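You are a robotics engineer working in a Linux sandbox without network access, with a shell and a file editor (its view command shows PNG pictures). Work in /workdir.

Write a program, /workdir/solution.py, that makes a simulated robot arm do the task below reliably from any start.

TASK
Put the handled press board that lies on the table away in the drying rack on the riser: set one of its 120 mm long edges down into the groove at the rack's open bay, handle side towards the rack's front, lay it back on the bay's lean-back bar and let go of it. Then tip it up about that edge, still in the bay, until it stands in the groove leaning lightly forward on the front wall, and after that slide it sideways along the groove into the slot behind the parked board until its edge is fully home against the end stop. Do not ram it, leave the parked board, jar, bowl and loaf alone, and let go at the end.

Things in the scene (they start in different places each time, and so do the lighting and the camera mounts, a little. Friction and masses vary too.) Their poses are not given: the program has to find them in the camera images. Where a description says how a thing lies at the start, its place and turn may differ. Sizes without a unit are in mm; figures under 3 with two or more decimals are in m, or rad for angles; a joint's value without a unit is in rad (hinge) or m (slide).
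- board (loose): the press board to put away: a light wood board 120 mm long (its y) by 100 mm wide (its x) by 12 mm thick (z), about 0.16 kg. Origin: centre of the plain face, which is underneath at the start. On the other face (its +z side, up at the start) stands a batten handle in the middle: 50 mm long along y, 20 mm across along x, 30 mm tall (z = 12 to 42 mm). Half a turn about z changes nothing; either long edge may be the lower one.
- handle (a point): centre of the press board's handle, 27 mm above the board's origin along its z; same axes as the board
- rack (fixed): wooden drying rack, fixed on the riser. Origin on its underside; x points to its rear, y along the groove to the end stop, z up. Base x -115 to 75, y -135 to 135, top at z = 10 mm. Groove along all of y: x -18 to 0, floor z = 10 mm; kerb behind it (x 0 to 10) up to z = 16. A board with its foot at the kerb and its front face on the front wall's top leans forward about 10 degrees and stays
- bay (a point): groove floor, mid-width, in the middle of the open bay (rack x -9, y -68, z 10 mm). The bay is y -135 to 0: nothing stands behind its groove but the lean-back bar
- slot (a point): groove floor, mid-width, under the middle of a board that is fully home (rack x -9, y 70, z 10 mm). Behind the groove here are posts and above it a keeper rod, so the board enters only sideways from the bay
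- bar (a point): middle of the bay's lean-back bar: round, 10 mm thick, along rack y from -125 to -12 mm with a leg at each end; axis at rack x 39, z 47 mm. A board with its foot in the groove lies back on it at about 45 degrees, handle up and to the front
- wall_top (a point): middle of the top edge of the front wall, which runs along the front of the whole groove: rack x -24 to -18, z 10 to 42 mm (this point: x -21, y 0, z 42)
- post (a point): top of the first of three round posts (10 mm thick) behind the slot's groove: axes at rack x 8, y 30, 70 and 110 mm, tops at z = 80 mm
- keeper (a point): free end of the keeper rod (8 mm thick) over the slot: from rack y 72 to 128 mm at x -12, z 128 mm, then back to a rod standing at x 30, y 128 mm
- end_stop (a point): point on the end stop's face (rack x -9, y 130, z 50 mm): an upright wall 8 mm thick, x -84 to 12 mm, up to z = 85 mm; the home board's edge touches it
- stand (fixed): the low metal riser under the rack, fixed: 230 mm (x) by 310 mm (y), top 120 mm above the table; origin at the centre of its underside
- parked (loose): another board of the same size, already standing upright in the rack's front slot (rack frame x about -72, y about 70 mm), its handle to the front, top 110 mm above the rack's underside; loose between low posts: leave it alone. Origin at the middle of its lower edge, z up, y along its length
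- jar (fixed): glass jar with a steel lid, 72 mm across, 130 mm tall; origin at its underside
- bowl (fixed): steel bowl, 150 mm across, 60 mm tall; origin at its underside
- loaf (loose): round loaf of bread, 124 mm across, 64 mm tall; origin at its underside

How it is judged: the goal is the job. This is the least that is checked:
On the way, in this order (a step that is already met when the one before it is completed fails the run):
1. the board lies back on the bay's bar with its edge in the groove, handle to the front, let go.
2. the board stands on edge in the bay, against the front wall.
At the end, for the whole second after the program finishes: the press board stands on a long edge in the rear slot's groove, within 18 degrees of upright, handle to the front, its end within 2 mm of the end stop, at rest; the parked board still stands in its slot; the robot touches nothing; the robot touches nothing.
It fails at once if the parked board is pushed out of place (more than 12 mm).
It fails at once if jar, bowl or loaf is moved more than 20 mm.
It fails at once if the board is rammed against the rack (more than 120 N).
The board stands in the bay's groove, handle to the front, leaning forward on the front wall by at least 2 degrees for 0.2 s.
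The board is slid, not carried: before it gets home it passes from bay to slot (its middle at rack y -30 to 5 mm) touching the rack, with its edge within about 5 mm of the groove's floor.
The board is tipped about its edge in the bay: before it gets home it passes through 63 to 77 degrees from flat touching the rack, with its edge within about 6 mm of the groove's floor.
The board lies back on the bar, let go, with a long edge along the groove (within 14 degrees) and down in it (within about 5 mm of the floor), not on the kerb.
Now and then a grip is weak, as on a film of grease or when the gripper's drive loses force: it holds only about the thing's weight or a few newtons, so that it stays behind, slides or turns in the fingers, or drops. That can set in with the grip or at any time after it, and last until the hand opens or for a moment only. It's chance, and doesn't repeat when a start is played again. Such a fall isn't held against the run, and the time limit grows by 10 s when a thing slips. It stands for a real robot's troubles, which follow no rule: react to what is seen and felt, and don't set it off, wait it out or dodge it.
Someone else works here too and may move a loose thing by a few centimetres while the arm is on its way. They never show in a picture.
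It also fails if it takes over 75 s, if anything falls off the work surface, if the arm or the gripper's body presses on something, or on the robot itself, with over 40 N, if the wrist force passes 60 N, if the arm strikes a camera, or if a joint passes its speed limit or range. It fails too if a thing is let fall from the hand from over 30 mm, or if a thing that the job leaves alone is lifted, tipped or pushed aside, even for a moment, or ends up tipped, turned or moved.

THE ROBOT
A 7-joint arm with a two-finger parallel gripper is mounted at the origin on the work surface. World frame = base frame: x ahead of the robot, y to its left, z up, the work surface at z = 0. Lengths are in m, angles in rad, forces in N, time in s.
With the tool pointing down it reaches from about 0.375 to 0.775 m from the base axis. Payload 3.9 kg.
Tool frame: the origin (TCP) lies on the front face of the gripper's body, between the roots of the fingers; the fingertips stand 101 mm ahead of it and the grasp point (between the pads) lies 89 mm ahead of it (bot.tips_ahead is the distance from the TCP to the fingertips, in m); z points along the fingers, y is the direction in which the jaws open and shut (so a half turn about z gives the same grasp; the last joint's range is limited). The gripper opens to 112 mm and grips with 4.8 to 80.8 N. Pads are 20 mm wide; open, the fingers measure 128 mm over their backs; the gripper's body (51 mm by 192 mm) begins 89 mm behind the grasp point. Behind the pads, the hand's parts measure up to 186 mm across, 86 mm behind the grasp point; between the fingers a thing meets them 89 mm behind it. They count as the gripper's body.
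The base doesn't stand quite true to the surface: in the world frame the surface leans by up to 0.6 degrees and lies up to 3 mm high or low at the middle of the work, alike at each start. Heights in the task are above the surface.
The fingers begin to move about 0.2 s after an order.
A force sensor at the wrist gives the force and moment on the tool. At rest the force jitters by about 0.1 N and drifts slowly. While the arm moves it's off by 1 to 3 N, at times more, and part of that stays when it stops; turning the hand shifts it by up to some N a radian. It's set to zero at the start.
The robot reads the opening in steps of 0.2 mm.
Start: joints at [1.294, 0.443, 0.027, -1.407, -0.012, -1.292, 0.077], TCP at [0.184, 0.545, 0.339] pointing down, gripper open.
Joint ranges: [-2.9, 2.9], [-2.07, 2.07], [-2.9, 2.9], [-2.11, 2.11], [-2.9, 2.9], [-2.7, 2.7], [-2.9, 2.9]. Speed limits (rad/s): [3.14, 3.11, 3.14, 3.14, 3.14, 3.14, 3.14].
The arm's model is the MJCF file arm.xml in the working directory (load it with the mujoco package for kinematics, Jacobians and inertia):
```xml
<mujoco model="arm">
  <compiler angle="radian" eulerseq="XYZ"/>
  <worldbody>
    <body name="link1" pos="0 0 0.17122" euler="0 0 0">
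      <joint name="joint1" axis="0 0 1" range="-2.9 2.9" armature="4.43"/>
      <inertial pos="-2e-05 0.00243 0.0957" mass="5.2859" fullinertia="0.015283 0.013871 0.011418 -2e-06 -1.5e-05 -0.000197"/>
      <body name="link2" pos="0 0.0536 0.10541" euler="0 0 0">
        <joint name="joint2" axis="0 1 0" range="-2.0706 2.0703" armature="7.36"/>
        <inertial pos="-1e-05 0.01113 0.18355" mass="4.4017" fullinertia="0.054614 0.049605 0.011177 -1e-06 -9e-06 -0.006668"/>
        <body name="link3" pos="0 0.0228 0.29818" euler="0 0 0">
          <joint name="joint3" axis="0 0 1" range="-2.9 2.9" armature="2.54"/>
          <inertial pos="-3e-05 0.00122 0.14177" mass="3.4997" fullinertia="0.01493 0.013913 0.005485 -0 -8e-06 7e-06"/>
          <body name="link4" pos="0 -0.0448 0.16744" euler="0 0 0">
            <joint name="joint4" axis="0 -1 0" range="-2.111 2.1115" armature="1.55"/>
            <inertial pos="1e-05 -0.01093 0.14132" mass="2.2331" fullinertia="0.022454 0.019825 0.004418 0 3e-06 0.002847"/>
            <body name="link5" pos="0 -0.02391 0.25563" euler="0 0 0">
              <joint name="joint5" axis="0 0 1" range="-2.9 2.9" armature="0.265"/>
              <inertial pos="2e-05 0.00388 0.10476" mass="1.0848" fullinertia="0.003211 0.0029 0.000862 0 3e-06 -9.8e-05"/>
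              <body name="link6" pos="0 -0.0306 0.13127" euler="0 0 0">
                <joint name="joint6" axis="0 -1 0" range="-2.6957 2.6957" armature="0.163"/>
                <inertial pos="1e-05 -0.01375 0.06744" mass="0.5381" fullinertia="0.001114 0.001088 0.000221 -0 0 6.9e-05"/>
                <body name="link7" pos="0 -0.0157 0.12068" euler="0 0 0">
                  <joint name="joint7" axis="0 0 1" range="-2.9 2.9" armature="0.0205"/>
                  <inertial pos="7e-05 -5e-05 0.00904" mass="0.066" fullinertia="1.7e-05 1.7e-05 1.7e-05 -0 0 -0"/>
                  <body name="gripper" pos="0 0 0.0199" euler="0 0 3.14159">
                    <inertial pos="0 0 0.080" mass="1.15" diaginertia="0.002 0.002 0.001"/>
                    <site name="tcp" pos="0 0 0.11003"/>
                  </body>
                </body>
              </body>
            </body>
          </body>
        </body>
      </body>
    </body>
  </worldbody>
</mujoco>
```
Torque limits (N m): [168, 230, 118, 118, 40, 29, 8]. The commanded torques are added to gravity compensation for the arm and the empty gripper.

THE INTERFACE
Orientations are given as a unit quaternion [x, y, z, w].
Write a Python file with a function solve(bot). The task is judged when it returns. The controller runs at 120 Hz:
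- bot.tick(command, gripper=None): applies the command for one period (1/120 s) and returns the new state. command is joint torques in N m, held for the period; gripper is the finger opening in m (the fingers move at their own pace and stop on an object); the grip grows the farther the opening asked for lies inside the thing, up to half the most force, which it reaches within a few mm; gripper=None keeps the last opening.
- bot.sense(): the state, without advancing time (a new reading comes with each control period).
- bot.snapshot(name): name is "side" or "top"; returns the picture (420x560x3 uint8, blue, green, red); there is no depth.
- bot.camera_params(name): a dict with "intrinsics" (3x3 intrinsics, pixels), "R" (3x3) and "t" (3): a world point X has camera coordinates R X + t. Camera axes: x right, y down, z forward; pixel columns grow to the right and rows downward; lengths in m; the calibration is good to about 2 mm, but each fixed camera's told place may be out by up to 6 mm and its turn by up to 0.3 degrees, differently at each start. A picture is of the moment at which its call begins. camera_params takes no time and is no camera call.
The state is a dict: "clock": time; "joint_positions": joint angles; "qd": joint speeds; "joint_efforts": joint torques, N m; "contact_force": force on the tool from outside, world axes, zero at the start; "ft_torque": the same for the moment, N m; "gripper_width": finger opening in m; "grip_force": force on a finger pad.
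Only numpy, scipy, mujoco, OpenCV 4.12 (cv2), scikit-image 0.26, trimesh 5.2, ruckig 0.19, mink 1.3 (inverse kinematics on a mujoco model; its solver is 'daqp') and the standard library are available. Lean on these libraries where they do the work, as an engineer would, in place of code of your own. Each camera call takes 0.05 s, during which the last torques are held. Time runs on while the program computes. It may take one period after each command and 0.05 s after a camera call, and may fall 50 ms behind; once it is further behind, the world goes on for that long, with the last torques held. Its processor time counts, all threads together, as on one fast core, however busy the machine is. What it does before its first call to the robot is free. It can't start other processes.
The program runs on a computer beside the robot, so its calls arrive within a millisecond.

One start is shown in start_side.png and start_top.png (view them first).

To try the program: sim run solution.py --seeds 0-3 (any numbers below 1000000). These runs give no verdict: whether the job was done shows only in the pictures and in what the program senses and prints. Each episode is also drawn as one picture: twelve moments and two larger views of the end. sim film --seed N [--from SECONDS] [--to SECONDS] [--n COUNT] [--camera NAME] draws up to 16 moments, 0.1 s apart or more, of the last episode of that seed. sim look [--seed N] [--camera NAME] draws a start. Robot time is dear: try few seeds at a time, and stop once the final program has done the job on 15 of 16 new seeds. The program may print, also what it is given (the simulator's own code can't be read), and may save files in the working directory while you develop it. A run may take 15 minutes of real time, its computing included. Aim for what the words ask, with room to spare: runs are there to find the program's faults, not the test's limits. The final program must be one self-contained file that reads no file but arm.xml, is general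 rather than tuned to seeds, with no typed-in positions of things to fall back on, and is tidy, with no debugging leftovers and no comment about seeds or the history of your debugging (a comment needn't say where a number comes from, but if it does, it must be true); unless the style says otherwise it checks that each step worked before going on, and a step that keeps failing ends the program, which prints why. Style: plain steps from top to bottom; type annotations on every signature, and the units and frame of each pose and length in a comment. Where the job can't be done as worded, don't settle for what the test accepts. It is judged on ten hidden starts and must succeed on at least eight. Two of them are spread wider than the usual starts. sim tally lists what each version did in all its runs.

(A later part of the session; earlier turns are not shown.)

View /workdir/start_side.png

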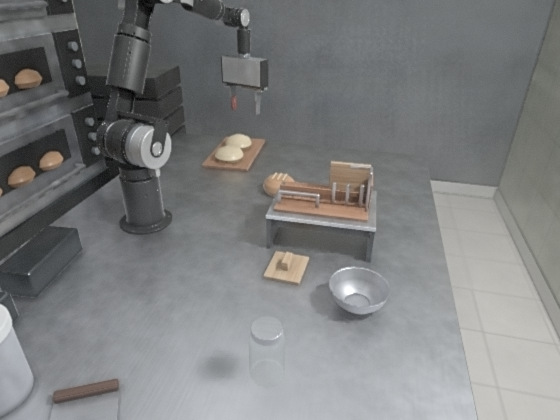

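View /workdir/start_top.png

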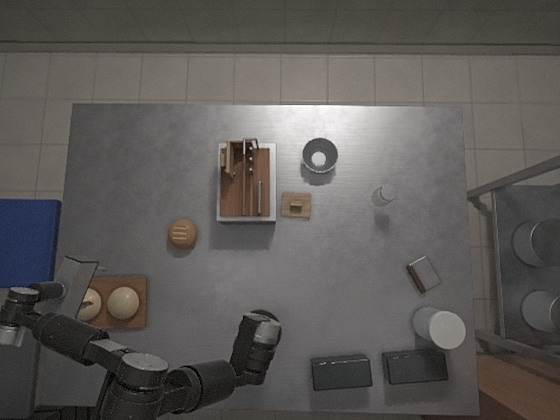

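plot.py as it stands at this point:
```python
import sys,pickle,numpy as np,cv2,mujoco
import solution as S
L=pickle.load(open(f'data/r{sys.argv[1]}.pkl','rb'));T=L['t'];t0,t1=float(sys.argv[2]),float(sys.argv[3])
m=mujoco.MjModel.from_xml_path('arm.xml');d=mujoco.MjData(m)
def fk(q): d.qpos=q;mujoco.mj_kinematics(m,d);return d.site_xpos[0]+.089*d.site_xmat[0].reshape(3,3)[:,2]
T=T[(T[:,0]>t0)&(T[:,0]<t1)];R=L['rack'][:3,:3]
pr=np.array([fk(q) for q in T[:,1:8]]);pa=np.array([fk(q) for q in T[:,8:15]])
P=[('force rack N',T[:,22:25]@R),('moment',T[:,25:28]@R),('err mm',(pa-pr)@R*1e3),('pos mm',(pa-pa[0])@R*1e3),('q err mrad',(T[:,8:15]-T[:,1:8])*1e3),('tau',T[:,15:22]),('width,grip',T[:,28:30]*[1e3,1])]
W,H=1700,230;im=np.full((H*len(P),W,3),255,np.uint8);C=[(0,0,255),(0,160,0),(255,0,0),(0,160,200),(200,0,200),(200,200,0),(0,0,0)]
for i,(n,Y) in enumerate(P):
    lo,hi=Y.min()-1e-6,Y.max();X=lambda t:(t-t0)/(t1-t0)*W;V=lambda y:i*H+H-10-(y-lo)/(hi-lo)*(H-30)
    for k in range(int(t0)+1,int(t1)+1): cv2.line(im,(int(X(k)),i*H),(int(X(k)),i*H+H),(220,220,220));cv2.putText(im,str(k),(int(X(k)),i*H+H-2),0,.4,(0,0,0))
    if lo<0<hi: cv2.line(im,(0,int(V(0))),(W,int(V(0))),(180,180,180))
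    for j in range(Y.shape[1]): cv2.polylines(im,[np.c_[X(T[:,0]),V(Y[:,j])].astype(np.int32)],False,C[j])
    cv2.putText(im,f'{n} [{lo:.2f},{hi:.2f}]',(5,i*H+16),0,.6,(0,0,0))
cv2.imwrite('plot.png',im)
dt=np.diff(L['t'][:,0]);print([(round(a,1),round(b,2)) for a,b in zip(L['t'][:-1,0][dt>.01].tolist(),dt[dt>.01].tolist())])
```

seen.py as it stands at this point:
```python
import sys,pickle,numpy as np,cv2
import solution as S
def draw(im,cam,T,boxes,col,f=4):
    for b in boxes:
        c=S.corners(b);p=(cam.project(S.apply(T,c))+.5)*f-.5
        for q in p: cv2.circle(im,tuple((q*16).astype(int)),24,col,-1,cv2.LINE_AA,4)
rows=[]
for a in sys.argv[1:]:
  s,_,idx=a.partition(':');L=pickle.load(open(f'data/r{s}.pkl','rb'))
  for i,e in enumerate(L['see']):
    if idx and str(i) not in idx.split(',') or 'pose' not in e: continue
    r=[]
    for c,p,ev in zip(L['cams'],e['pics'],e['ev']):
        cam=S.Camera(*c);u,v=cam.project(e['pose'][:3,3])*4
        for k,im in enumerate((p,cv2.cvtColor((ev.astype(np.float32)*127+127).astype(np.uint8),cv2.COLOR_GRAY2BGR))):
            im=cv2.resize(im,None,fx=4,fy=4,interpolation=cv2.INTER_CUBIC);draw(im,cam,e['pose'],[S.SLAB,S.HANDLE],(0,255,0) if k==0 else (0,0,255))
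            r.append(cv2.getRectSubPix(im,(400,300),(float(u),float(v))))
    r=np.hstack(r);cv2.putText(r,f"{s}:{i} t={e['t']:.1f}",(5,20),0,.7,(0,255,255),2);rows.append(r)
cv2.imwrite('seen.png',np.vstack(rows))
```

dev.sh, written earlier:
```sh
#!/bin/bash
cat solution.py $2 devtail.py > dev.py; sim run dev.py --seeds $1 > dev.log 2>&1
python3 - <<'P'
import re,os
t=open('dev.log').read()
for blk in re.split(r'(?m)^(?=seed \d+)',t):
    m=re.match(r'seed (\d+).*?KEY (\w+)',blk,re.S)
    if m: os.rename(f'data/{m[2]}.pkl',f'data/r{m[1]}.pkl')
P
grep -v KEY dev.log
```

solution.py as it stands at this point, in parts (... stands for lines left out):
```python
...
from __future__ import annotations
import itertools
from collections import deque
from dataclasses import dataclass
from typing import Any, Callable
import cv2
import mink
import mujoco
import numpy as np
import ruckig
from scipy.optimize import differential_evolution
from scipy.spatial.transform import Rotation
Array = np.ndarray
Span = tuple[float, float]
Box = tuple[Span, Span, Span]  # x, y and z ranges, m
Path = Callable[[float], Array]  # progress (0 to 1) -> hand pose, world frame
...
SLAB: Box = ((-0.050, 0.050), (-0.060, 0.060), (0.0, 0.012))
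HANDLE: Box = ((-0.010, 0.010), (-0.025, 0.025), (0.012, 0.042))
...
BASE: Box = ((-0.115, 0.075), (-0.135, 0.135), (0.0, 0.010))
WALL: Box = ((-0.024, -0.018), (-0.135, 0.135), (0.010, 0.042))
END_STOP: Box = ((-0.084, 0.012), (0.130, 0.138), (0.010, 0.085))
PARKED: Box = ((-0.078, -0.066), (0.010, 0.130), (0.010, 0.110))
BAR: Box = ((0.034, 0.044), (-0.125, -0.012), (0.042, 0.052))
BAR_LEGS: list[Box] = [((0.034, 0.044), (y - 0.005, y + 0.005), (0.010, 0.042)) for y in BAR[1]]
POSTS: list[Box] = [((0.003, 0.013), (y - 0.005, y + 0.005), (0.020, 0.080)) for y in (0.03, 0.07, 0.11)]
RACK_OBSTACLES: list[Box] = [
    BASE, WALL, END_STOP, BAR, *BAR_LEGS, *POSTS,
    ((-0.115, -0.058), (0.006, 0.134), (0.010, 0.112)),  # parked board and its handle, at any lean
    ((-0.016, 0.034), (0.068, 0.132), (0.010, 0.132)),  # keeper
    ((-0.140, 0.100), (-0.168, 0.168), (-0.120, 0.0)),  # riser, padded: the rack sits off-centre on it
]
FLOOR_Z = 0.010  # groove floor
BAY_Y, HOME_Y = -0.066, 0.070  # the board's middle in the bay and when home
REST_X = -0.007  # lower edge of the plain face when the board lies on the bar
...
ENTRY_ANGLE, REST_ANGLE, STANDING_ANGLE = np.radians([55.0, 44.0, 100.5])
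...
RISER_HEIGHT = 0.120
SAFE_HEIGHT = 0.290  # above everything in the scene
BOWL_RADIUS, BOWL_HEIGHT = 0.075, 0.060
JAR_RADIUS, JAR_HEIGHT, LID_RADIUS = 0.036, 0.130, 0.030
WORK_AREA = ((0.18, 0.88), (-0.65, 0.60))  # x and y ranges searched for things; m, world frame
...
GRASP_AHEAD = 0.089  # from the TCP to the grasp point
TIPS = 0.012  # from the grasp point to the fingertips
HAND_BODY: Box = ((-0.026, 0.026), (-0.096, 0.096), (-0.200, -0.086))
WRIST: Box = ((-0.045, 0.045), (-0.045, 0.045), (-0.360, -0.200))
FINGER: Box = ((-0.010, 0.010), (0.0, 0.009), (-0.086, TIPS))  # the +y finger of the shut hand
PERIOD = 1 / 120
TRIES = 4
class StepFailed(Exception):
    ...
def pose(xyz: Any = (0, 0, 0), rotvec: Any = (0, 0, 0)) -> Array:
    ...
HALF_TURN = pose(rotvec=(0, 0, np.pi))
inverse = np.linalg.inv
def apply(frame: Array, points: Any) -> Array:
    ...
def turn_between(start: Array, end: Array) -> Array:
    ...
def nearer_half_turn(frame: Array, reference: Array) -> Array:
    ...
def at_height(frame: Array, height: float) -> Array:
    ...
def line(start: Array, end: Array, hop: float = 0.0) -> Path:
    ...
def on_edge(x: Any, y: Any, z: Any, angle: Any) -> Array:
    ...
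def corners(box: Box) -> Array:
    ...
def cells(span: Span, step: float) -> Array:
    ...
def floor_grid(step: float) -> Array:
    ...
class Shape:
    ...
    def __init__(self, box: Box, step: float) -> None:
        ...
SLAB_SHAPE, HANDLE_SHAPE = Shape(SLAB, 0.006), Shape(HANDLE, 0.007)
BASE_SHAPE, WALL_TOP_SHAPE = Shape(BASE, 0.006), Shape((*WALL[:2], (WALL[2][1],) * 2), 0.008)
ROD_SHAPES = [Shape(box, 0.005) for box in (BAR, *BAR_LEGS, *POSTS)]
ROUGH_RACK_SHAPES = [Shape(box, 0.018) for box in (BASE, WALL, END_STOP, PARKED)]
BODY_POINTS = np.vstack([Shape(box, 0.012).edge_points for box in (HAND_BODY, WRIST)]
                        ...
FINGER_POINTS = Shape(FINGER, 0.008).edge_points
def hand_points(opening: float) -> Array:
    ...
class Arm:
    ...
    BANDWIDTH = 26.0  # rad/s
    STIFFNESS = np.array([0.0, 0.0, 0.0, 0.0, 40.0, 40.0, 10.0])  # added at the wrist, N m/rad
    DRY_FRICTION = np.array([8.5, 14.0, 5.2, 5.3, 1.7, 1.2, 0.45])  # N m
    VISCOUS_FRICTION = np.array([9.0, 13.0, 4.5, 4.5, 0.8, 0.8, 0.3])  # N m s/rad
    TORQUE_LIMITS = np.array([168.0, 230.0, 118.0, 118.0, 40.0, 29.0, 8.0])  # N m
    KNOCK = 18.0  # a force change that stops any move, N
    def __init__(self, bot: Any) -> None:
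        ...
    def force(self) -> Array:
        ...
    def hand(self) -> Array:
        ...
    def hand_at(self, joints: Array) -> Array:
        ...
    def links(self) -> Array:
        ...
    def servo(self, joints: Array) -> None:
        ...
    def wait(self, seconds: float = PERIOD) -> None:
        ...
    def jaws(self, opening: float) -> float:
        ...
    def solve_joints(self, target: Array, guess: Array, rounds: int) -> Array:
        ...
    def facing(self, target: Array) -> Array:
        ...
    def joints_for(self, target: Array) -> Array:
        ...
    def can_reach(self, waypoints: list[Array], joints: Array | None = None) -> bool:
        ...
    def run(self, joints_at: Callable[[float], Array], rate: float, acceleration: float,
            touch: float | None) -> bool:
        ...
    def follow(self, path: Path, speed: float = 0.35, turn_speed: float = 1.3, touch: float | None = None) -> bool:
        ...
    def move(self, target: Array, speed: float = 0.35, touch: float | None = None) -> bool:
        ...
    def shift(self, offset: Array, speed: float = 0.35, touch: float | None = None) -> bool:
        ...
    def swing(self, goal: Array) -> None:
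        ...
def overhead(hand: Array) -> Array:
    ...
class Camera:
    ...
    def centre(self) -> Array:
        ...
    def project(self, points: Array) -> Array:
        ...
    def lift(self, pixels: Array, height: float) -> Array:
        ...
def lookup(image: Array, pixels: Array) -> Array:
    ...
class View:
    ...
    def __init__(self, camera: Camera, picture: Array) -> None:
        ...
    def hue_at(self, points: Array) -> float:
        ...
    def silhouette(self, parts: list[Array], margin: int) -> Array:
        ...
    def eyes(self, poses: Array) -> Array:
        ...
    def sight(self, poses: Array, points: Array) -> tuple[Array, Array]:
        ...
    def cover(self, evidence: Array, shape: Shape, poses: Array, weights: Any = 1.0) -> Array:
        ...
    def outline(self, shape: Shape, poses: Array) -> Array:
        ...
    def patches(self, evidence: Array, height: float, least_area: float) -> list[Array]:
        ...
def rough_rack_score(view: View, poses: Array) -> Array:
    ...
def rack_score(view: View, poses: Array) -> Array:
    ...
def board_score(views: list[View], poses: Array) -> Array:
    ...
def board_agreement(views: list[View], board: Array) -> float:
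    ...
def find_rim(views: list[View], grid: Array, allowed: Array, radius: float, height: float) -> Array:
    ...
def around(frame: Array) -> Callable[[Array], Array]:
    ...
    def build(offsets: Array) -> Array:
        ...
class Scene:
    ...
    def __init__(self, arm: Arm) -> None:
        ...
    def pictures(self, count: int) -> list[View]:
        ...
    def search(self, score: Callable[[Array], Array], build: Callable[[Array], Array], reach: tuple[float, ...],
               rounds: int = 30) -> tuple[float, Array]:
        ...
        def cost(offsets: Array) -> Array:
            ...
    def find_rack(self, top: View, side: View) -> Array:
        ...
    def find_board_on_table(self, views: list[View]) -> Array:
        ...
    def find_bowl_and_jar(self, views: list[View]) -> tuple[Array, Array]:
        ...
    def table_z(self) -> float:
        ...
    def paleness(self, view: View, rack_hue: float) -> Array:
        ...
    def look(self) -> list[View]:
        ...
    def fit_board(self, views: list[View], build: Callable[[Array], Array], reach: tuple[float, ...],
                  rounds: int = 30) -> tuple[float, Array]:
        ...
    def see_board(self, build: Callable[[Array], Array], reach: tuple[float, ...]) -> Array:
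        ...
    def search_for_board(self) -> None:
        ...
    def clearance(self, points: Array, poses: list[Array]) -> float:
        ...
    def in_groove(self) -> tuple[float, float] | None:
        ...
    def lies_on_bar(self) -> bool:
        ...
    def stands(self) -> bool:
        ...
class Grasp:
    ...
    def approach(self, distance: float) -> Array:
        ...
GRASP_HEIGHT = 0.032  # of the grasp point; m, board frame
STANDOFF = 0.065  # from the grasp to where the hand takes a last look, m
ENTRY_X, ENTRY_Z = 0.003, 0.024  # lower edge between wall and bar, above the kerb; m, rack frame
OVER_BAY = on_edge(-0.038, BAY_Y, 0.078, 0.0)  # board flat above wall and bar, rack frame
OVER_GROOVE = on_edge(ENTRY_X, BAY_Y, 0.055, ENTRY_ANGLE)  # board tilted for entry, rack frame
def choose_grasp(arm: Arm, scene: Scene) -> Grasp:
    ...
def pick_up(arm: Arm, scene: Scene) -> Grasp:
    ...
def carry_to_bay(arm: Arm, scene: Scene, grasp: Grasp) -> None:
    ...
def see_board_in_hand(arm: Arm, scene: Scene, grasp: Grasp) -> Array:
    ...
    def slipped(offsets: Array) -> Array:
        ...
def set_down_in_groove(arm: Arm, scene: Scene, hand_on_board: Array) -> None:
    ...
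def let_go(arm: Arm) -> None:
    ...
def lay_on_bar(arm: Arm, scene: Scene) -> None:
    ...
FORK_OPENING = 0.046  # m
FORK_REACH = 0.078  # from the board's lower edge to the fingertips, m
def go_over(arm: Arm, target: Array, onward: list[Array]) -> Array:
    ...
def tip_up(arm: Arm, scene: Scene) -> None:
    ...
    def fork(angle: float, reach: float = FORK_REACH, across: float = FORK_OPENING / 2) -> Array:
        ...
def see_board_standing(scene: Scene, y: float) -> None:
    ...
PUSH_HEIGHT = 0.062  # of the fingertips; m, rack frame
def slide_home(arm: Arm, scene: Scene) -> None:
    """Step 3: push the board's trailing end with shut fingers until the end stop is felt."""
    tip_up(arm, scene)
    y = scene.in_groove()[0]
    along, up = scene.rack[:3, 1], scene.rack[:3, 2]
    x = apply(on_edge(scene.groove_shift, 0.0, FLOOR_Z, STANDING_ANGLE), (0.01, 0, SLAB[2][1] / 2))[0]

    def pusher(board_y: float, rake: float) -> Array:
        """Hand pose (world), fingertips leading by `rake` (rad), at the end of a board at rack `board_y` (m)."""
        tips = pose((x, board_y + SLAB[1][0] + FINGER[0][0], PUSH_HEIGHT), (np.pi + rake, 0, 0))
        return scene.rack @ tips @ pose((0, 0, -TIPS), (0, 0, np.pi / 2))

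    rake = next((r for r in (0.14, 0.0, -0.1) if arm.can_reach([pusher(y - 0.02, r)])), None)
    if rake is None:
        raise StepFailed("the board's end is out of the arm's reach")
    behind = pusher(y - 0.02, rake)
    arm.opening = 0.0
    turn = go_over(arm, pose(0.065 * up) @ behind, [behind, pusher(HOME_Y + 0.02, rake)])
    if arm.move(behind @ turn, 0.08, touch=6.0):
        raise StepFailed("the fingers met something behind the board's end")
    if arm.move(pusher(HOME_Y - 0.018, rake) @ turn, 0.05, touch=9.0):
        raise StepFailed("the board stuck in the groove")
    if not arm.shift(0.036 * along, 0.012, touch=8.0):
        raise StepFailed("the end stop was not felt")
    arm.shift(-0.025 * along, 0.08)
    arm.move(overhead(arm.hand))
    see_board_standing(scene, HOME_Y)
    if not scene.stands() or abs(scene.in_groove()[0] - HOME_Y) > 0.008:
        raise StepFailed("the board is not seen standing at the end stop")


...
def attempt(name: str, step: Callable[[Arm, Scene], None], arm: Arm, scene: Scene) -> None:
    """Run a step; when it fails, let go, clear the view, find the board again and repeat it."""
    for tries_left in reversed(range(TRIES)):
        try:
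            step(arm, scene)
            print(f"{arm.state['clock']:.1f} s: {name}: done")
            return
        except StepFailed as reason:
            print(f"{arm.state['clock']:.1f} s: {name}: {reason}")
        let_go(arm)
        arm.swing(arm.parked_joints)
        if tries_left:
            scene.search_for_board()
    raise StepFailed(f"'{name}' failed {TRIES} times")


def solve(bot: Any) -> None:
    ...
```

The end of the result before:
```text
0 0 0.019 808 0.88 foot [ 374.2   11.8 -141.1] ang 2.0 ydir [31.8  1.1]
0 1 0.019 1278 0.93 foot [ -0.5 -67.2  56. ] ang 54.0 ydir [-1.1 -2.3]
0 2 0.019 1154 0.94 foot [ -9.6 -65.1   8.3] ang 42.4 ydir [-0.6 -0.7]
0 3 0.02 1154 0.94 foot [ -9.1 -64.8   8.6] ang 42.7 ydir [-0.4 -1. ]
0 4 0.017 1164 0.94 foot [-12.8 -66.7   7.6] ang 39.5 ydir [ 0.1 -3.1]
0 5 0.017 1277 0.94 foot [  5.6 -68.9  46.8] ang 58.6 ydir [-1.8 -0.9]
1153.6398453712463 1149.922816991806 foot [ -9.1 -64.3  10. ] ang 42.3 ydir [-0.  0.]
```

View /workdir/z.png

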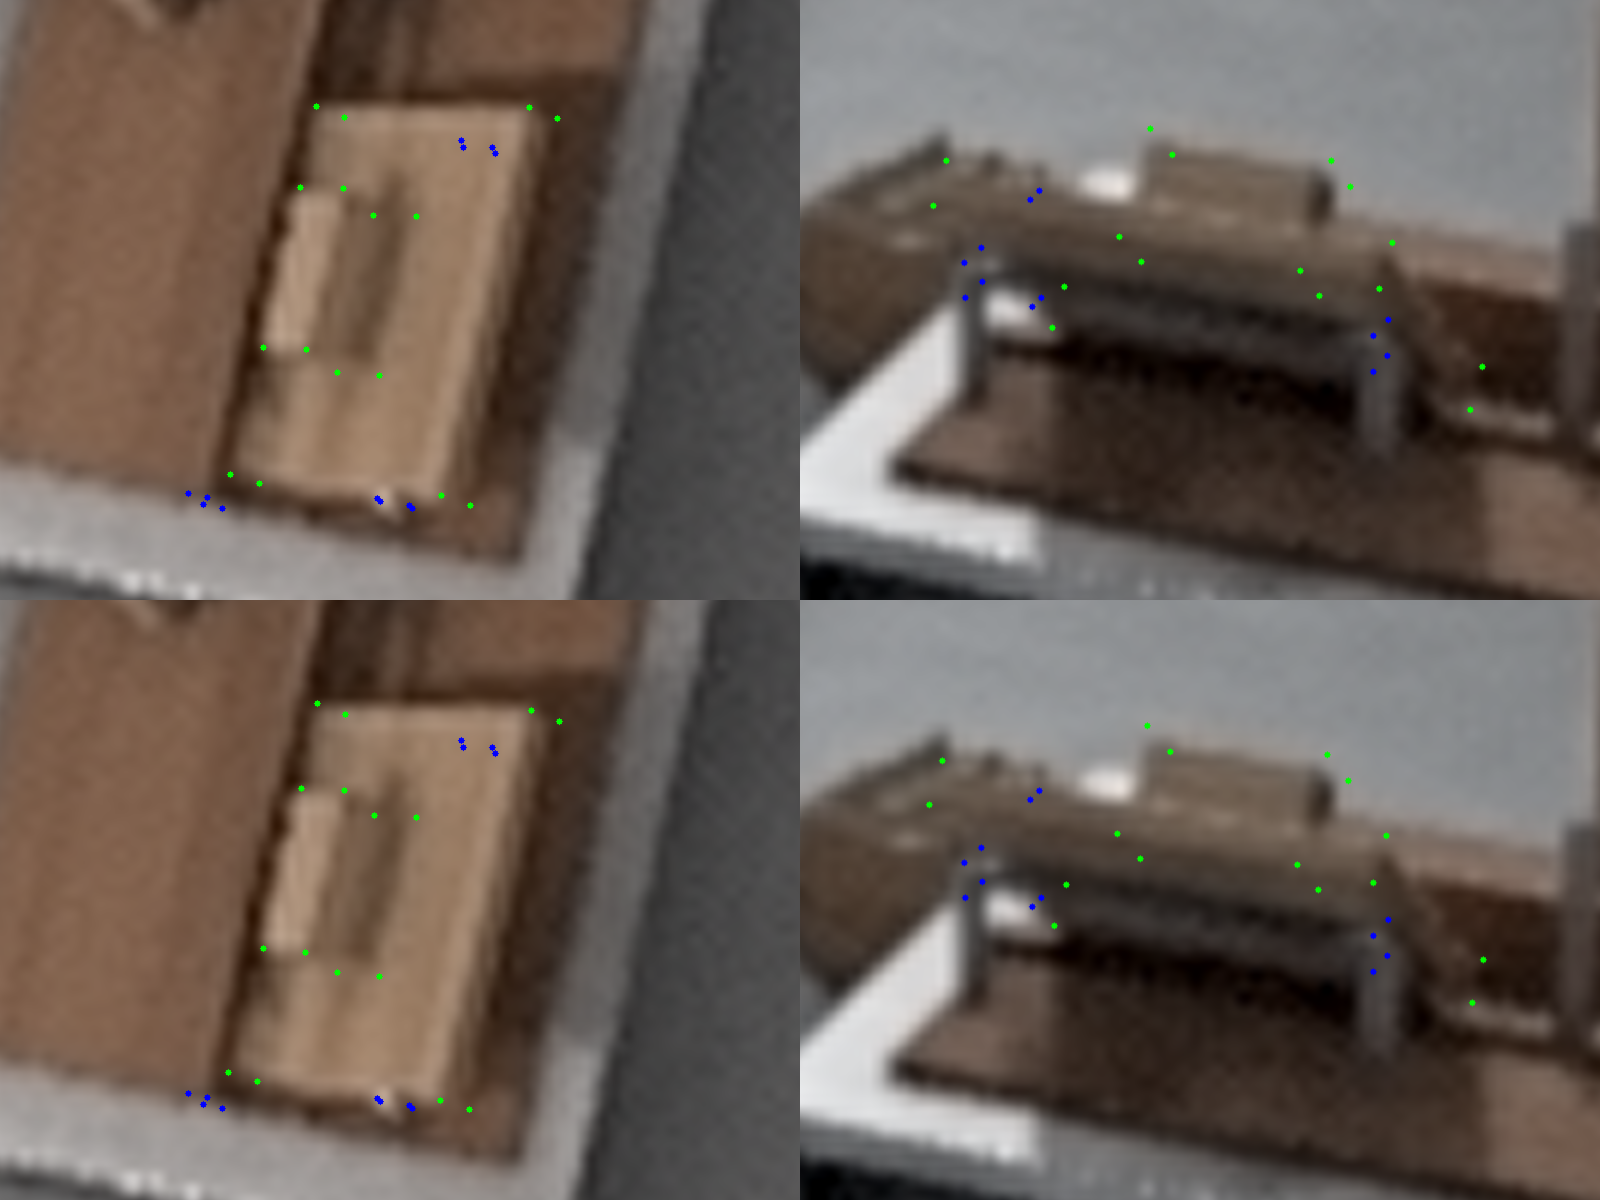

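```bash
cd /workdir; ./dev.sh 0; python3 plot.py 0 12 42
```

View /workdir/plot.png

```text
seed 0: ran (39.61 s)
  peaks (forces smoothed over 0.04 s; joint_speed as a share of its limit): {'wrist_N': 12.23, 'joint_speed': 0.56}
  printed:
       rack [0.555 0.078 0.12 ] -102 board [ 0.461 -0.345] gap 0.08 t 2.1
       see 6.3 agree 0.71 foot [ 393.4   22.5 -120. ] ang 0.0 ydir [32.2  0. ] moved [ 1. -1.  0.]
       grasp w 0.02 open 0.06 at 8.5 force 40
       see 13.4 agree 0.92 foot [  0.6 -64.7  55. ] ang 55.0 ydir [ 0.1 -0.1] moved [ 24. 409. 216.]
       touch 3.0 at 15.7 hand in rack [ -5.5 -67.3  83.3]
       touch 3.0 at 17.4 hand in rack [ -3.5 -67.3  67.9]
       touch 3.0 at 18.6 hand in rack [  7.7 -67.3  67.4]
       see 20.5 agree 0.94 foot [ -8.8 -66.4   8.7] ang 42.6 ydir [-0.7 -1.1] moved [ -0.   1. -53.]
    20.5 s: lay the board on the bar: done
       touch 3.5 at 27.5 hand in rack [-42.7 -65.3  95.8]
       see 28.9 agree 0.94 foot [  0.6 -66.   12. ] ang 101.6 ydir [0. 0.] moved [ 7. 37. 18.]
    28.9 s: tip the board up: done
       touch 8.0 at 36.2 hand in rack [-20.7   2.3  73.9]
       see 37.9 agree 0.74 foot [-3.8 70.3 12. ] ang 100.2 ydir [0. 0.] moved [134. -24.   0.]
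    37.9 s: slide the board home: done
       groove_shift -3.9
seed 0 drawn, picture: /workdir/pics/film_20_0.png
1 run
[(0.1, 0.06), (0.1, 0.06), (0.2, 0.06), (0.3, 0.06), (0.5, 0.06), (0.6, 0.06), (5.9, 0.06), (6.0, 0.06), (12.9, 0.06), (13.0, 0.06), (19.9, 0.06), (20.0, 0.06), (28.5, 0.06), (28.6, 0.06), (37.5, 0.06), (37.6, 0.06)]
```

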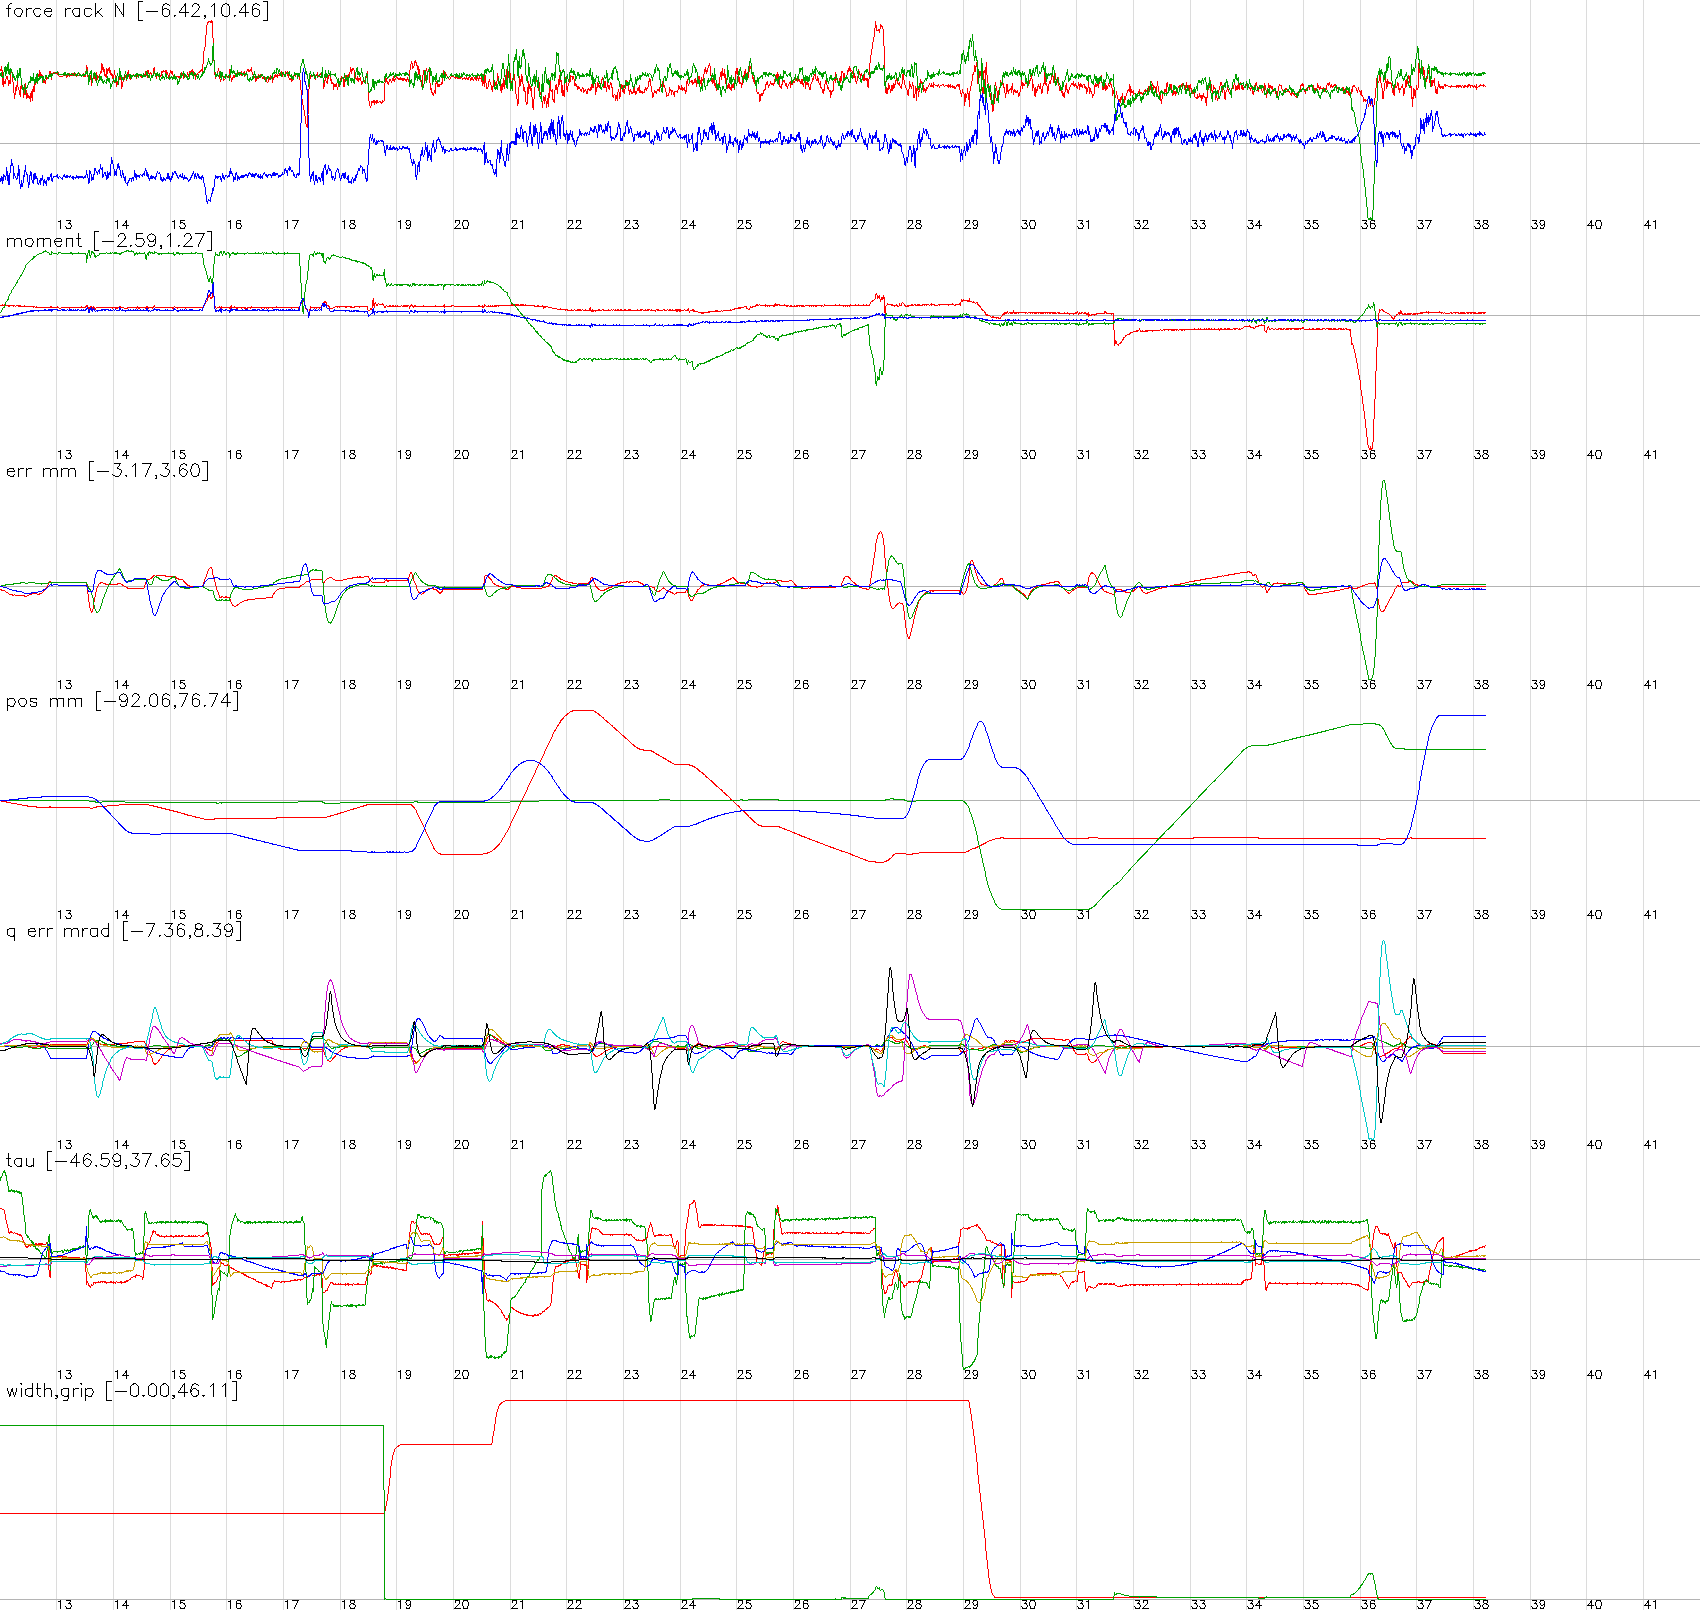

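```bash
cd /workdir; python3 seen.py 0:1,2,3,4; sim film --seed 0 --from 17 --to 37 --n 16
```

View /workdir/seen.png

```text
picture: /workdir/pics/part_0_0.png
```

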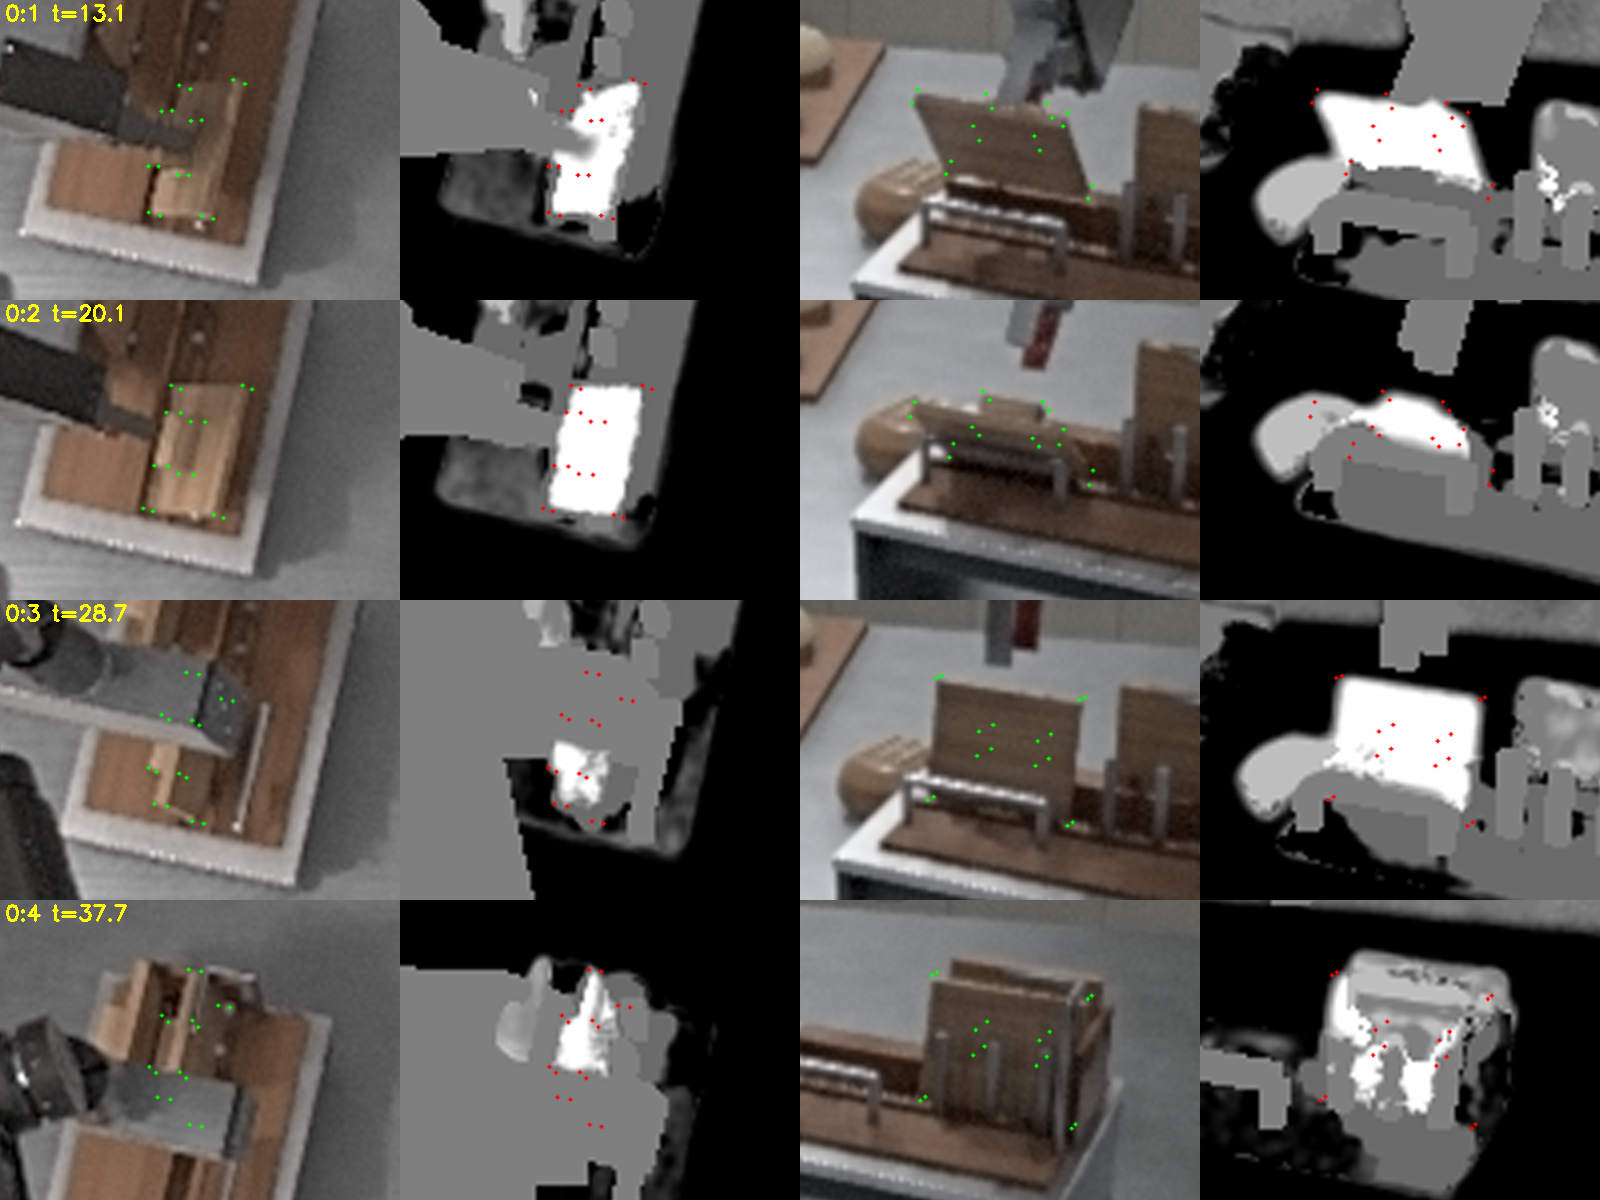

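```bash
cd /workdir; python3 - <<'E'
s=open('solution.py').read()
s=s.replace("    arm.move(overhead(arm.hand))\n    see_board_standing","    arm.swing(arm.parked_joints)\n    see_board_standing").replace("0.012, touch=8.0)","0.012, touch=6.5)")
open('solution.py','w').write(s)
E
./dev.sh 1-3; ./dev.sh 10
```

```text
seed 1: ran (39.97 s)
  peaks (forces smoothed over 0.04 s; joint_speed as a share of its limit): {'wrist_N': 9.72, 'joint_speed': 0.53}
  printed:
       rack [0.498 0.234 0.119] -80 board [ 0.455 -0.276] gap 0.16 t 2.1
       see 6.2 agree 0.92 foot [ 478.6  -85.6 -120. ] ang 0.0 ydir [53.3  0. ] moved [-0. -2.  0.]
       grasp w 0.02 open 0.06 at 8.4 force 40
       see 13.5 agree 0.97 foot [ -4.1 -62.   59.3] ang 55.0 ydir [-0.3  0.2] moved [-13. 477. 220.]
       touch 3.0 at 15.8 hand in rack [  0.8 -70.   79. ]
       touch 3.0 at 17.0 hand in rack [  2.8 -70.   69.1]
       see 20.1 agree 0.97 foot [ -9.4 -67.5  14.4] ang 42.4 ydir [-0.4 -0.6] moved [ -4.  -4. -52.]
    20.1 s: lay the board on the bar: done
       touch 3.5 at 26.8 hand in rack [-36.4 -66.9  98.1]
       see 28.2 agree 0.96 foot [ -4.  -63.1  12. ] ang 98.5 ydir [-0.  0.] moved [-3. 39. 13.]
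    28.2 s: tip the board up: done
       touch 6.5 at 35.4 hand in rack [-15.1   2.7  73.9]
       see 38.3 agree 0.95 foot [-4.  69.6 12. ] ang 99.5 ydir [-0.  0.] moved [131.  24.  -0.]
    38.3 s: slide the board home: done
       groove_shift 1.8
seed 2: ran (39.93 s)
  peaks (forces smoothed over 0.04 s; joint_speed as a share of its limit): {'wrist_N': 2.03, 'joint_speed': 0.45}; upsets: ['board was moved 19 mm at 5.2 s']
  printed:
       rack [0.595 0.002 0.121] -100 board [ 0.558 -0.155] gap 0.11 t 2.1
       see 6.2 agree 0.44 foot [ 145.8  -37.7 -120. ] ang 0.0 ydir [-51.6   0. ] moved [ 17. -10.   0.]
    6.2 s: lay the board on the bar: the board is not where it should be
       see 11.4 agree 0.54 foot [ 145.   -37.6 -122.7] ang 3.0 ydir [-51.5  -1.8] moved [17. -9. -2.]
       see 15.8 agree 0.43 foot [ 145.   -37.1 -120. ] ang 0.0 ydir [-51.3   0. ] moved [ 0. -0.  0.]
    15.8 s: lay the board on the bar: the board is not where it should be
       see 20.9 agree 0.54 foot [ 144.8  -37.5 -122.9] ang 2.8 ydir [-51.4  -2.3] moved [-0.  0. -2.]
       see 25.3 agree 0.43 foot [ 145.1  -36.7 -120. ] ang 0.0 ydir [-51.3   0. ] moved [ 0. -1.  0.]
    25.3 s: lay the board on the bar: the board is not where it should be
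       see 30.4 agree 0.54 foot [ 144.7  -37.5 -122.9] ang 2.1 ydir [-51.4  -2.4] moved [-0.  0. -2.]
       see 34.8 agree 0.43 foot [ 145.1  -37.  -120. ] ang 0.0 ydir [-51.4   0. ] moved [ 0. -0.  0.]
    34.8 s: lay the board on the bar: the board is not where it should be
    Stopped: 'lay the board on the bar' failed 4 times.
       groove_shift 0.0
seed 3: ran (41.54 s)
  peaks (forces smoothed over 0.04 s; joint_speed as a share of its limit): {'wrist_N': 10.5, 'joint_speed': 0.64}; upsets: ['board was moved 25 mm at 4.2 s']
  printed:
       rack [0.544 0.104 0.12 ] -88 board [ 0.392 -0.179] gap 0.14 t 2.1
       see 6.2 agree 0.90 foot [ 222.9 -212.6 -120. ] ang 0.0 ydir [-44.8   0. ] moved [-14.  23.   0.]
    The board has been moved; following it.
       see 7.2 agree 0.90 foot [ 223.2 -212.2 -120. ] ang 0.0 ydir [-45.   0.] moved [ 1. -0.  0.]
       grasp w 0.02 open 0.06 at 9.4 force 40
       see 13.9 agree 0.91 foot [  4.3 -62.7  54.5] ang 55.0 ydir [-0.3  0.2] moved [103. 225. 215.]
       touch 3.0 at 16.8 hand in rack [-17.1 -69.3  83.8]
       touch 3.0 at 17.9 hand in rack [-15.1 -69.3  74.9]
       see 21.1 agree 0.94 foot [ -6.4 -66.7  12.8] ang 44.5 ydir [-0.1 -0.2] moved [ -4.   4. -48.]
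    21.1 s: lay the board on the bar: done
       touch 3.5 at 28.3 hand in rack [-45.7 -66.6  94.5]
       see 29.7 agree 0.89 foot [ -4.  -65.2  12. ] ang 98.8 ydir [-0.  0.] moved [ 0. 41. 14.]
    29.7 s: tip the board up: done
       touch 6.5 at 36.8 hand in rack [-23.5   1.1  73.9]
       see 39.8 agree 0.76 foot [-4.  67.8 12. ] ang 98.7 ydir [-0.  0.] moved [133.   4.   0.]
    39.8 s: slide the board home: done
       groove_shift -6.7
seed 1 drawn, picture: /workdir/pics/film_23_1.png
seed 2 drawn, picture: /workdir/pics/film_23_2.png
seed 3 drawn, picture: /workdir/pics/film_23_3.png
3 run
seed 10: ran (41.18 s)
  peaks (forces smoothed over 0.04 s; joint_speed as a share of its limit): {'wrist_N': 10.33, 'joint_speed': 0.52}
  printed:
       rack [0.526 0.083 0.121] -99 board [ 0.408 -0.097] gap 0.14 t 2.1
       see 6.4 agree 0.89 foot [ 146.4  -88.4 -120. ] ang 0.0 ydir [2.6 0. ] moved [-0. -0.  0.]
       grasp w 0.05 open 0.085 at 8.6 force 40
       see 12.8 agree 0.95 foot [  1.2 -69.4  61.6] ang 55.2 ydir [-0.  0.] moved [ 46. 162. 223.]
       touch 3.0 at 15.2 hand in rack [ -5.6 -62.6  76.7]
       touch 3.0 at 16.7 hand in rack [ -3.6 -62.6  63.7]
       see 19.8 agree 0.92 foot [ -9.  -65.3  12. ] ang 41.9 ydir [0.3 0.8] moved [  4.   1. -57.]
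    19.8 s: lay the board on the bar: done
       touch 3.5 at 27.6 hand in rack [-38.5 -65.9  97.4]
       see 28.9 agree 0.91 foot [ -4.  -67.3  12. ] ang 98.9 ydir [-0.  0.] moved [ 5. 40. 16.]
    28.9 s: tip the board up: done
       touch 6.5 at 36.5 hand in rack [-16.9   4.9  73.9]
       see 39.5 agree 0.67 foot [-4.  65.6 12. ] ang 100.5 ydir [-0.  0.] moved [132. -18.  -0.]
    39.5 s: slide the board home: done
       groove_shift -0.1
seed 10 drawn, picture: /workdir/pics/film_24_10.png
1 run
```

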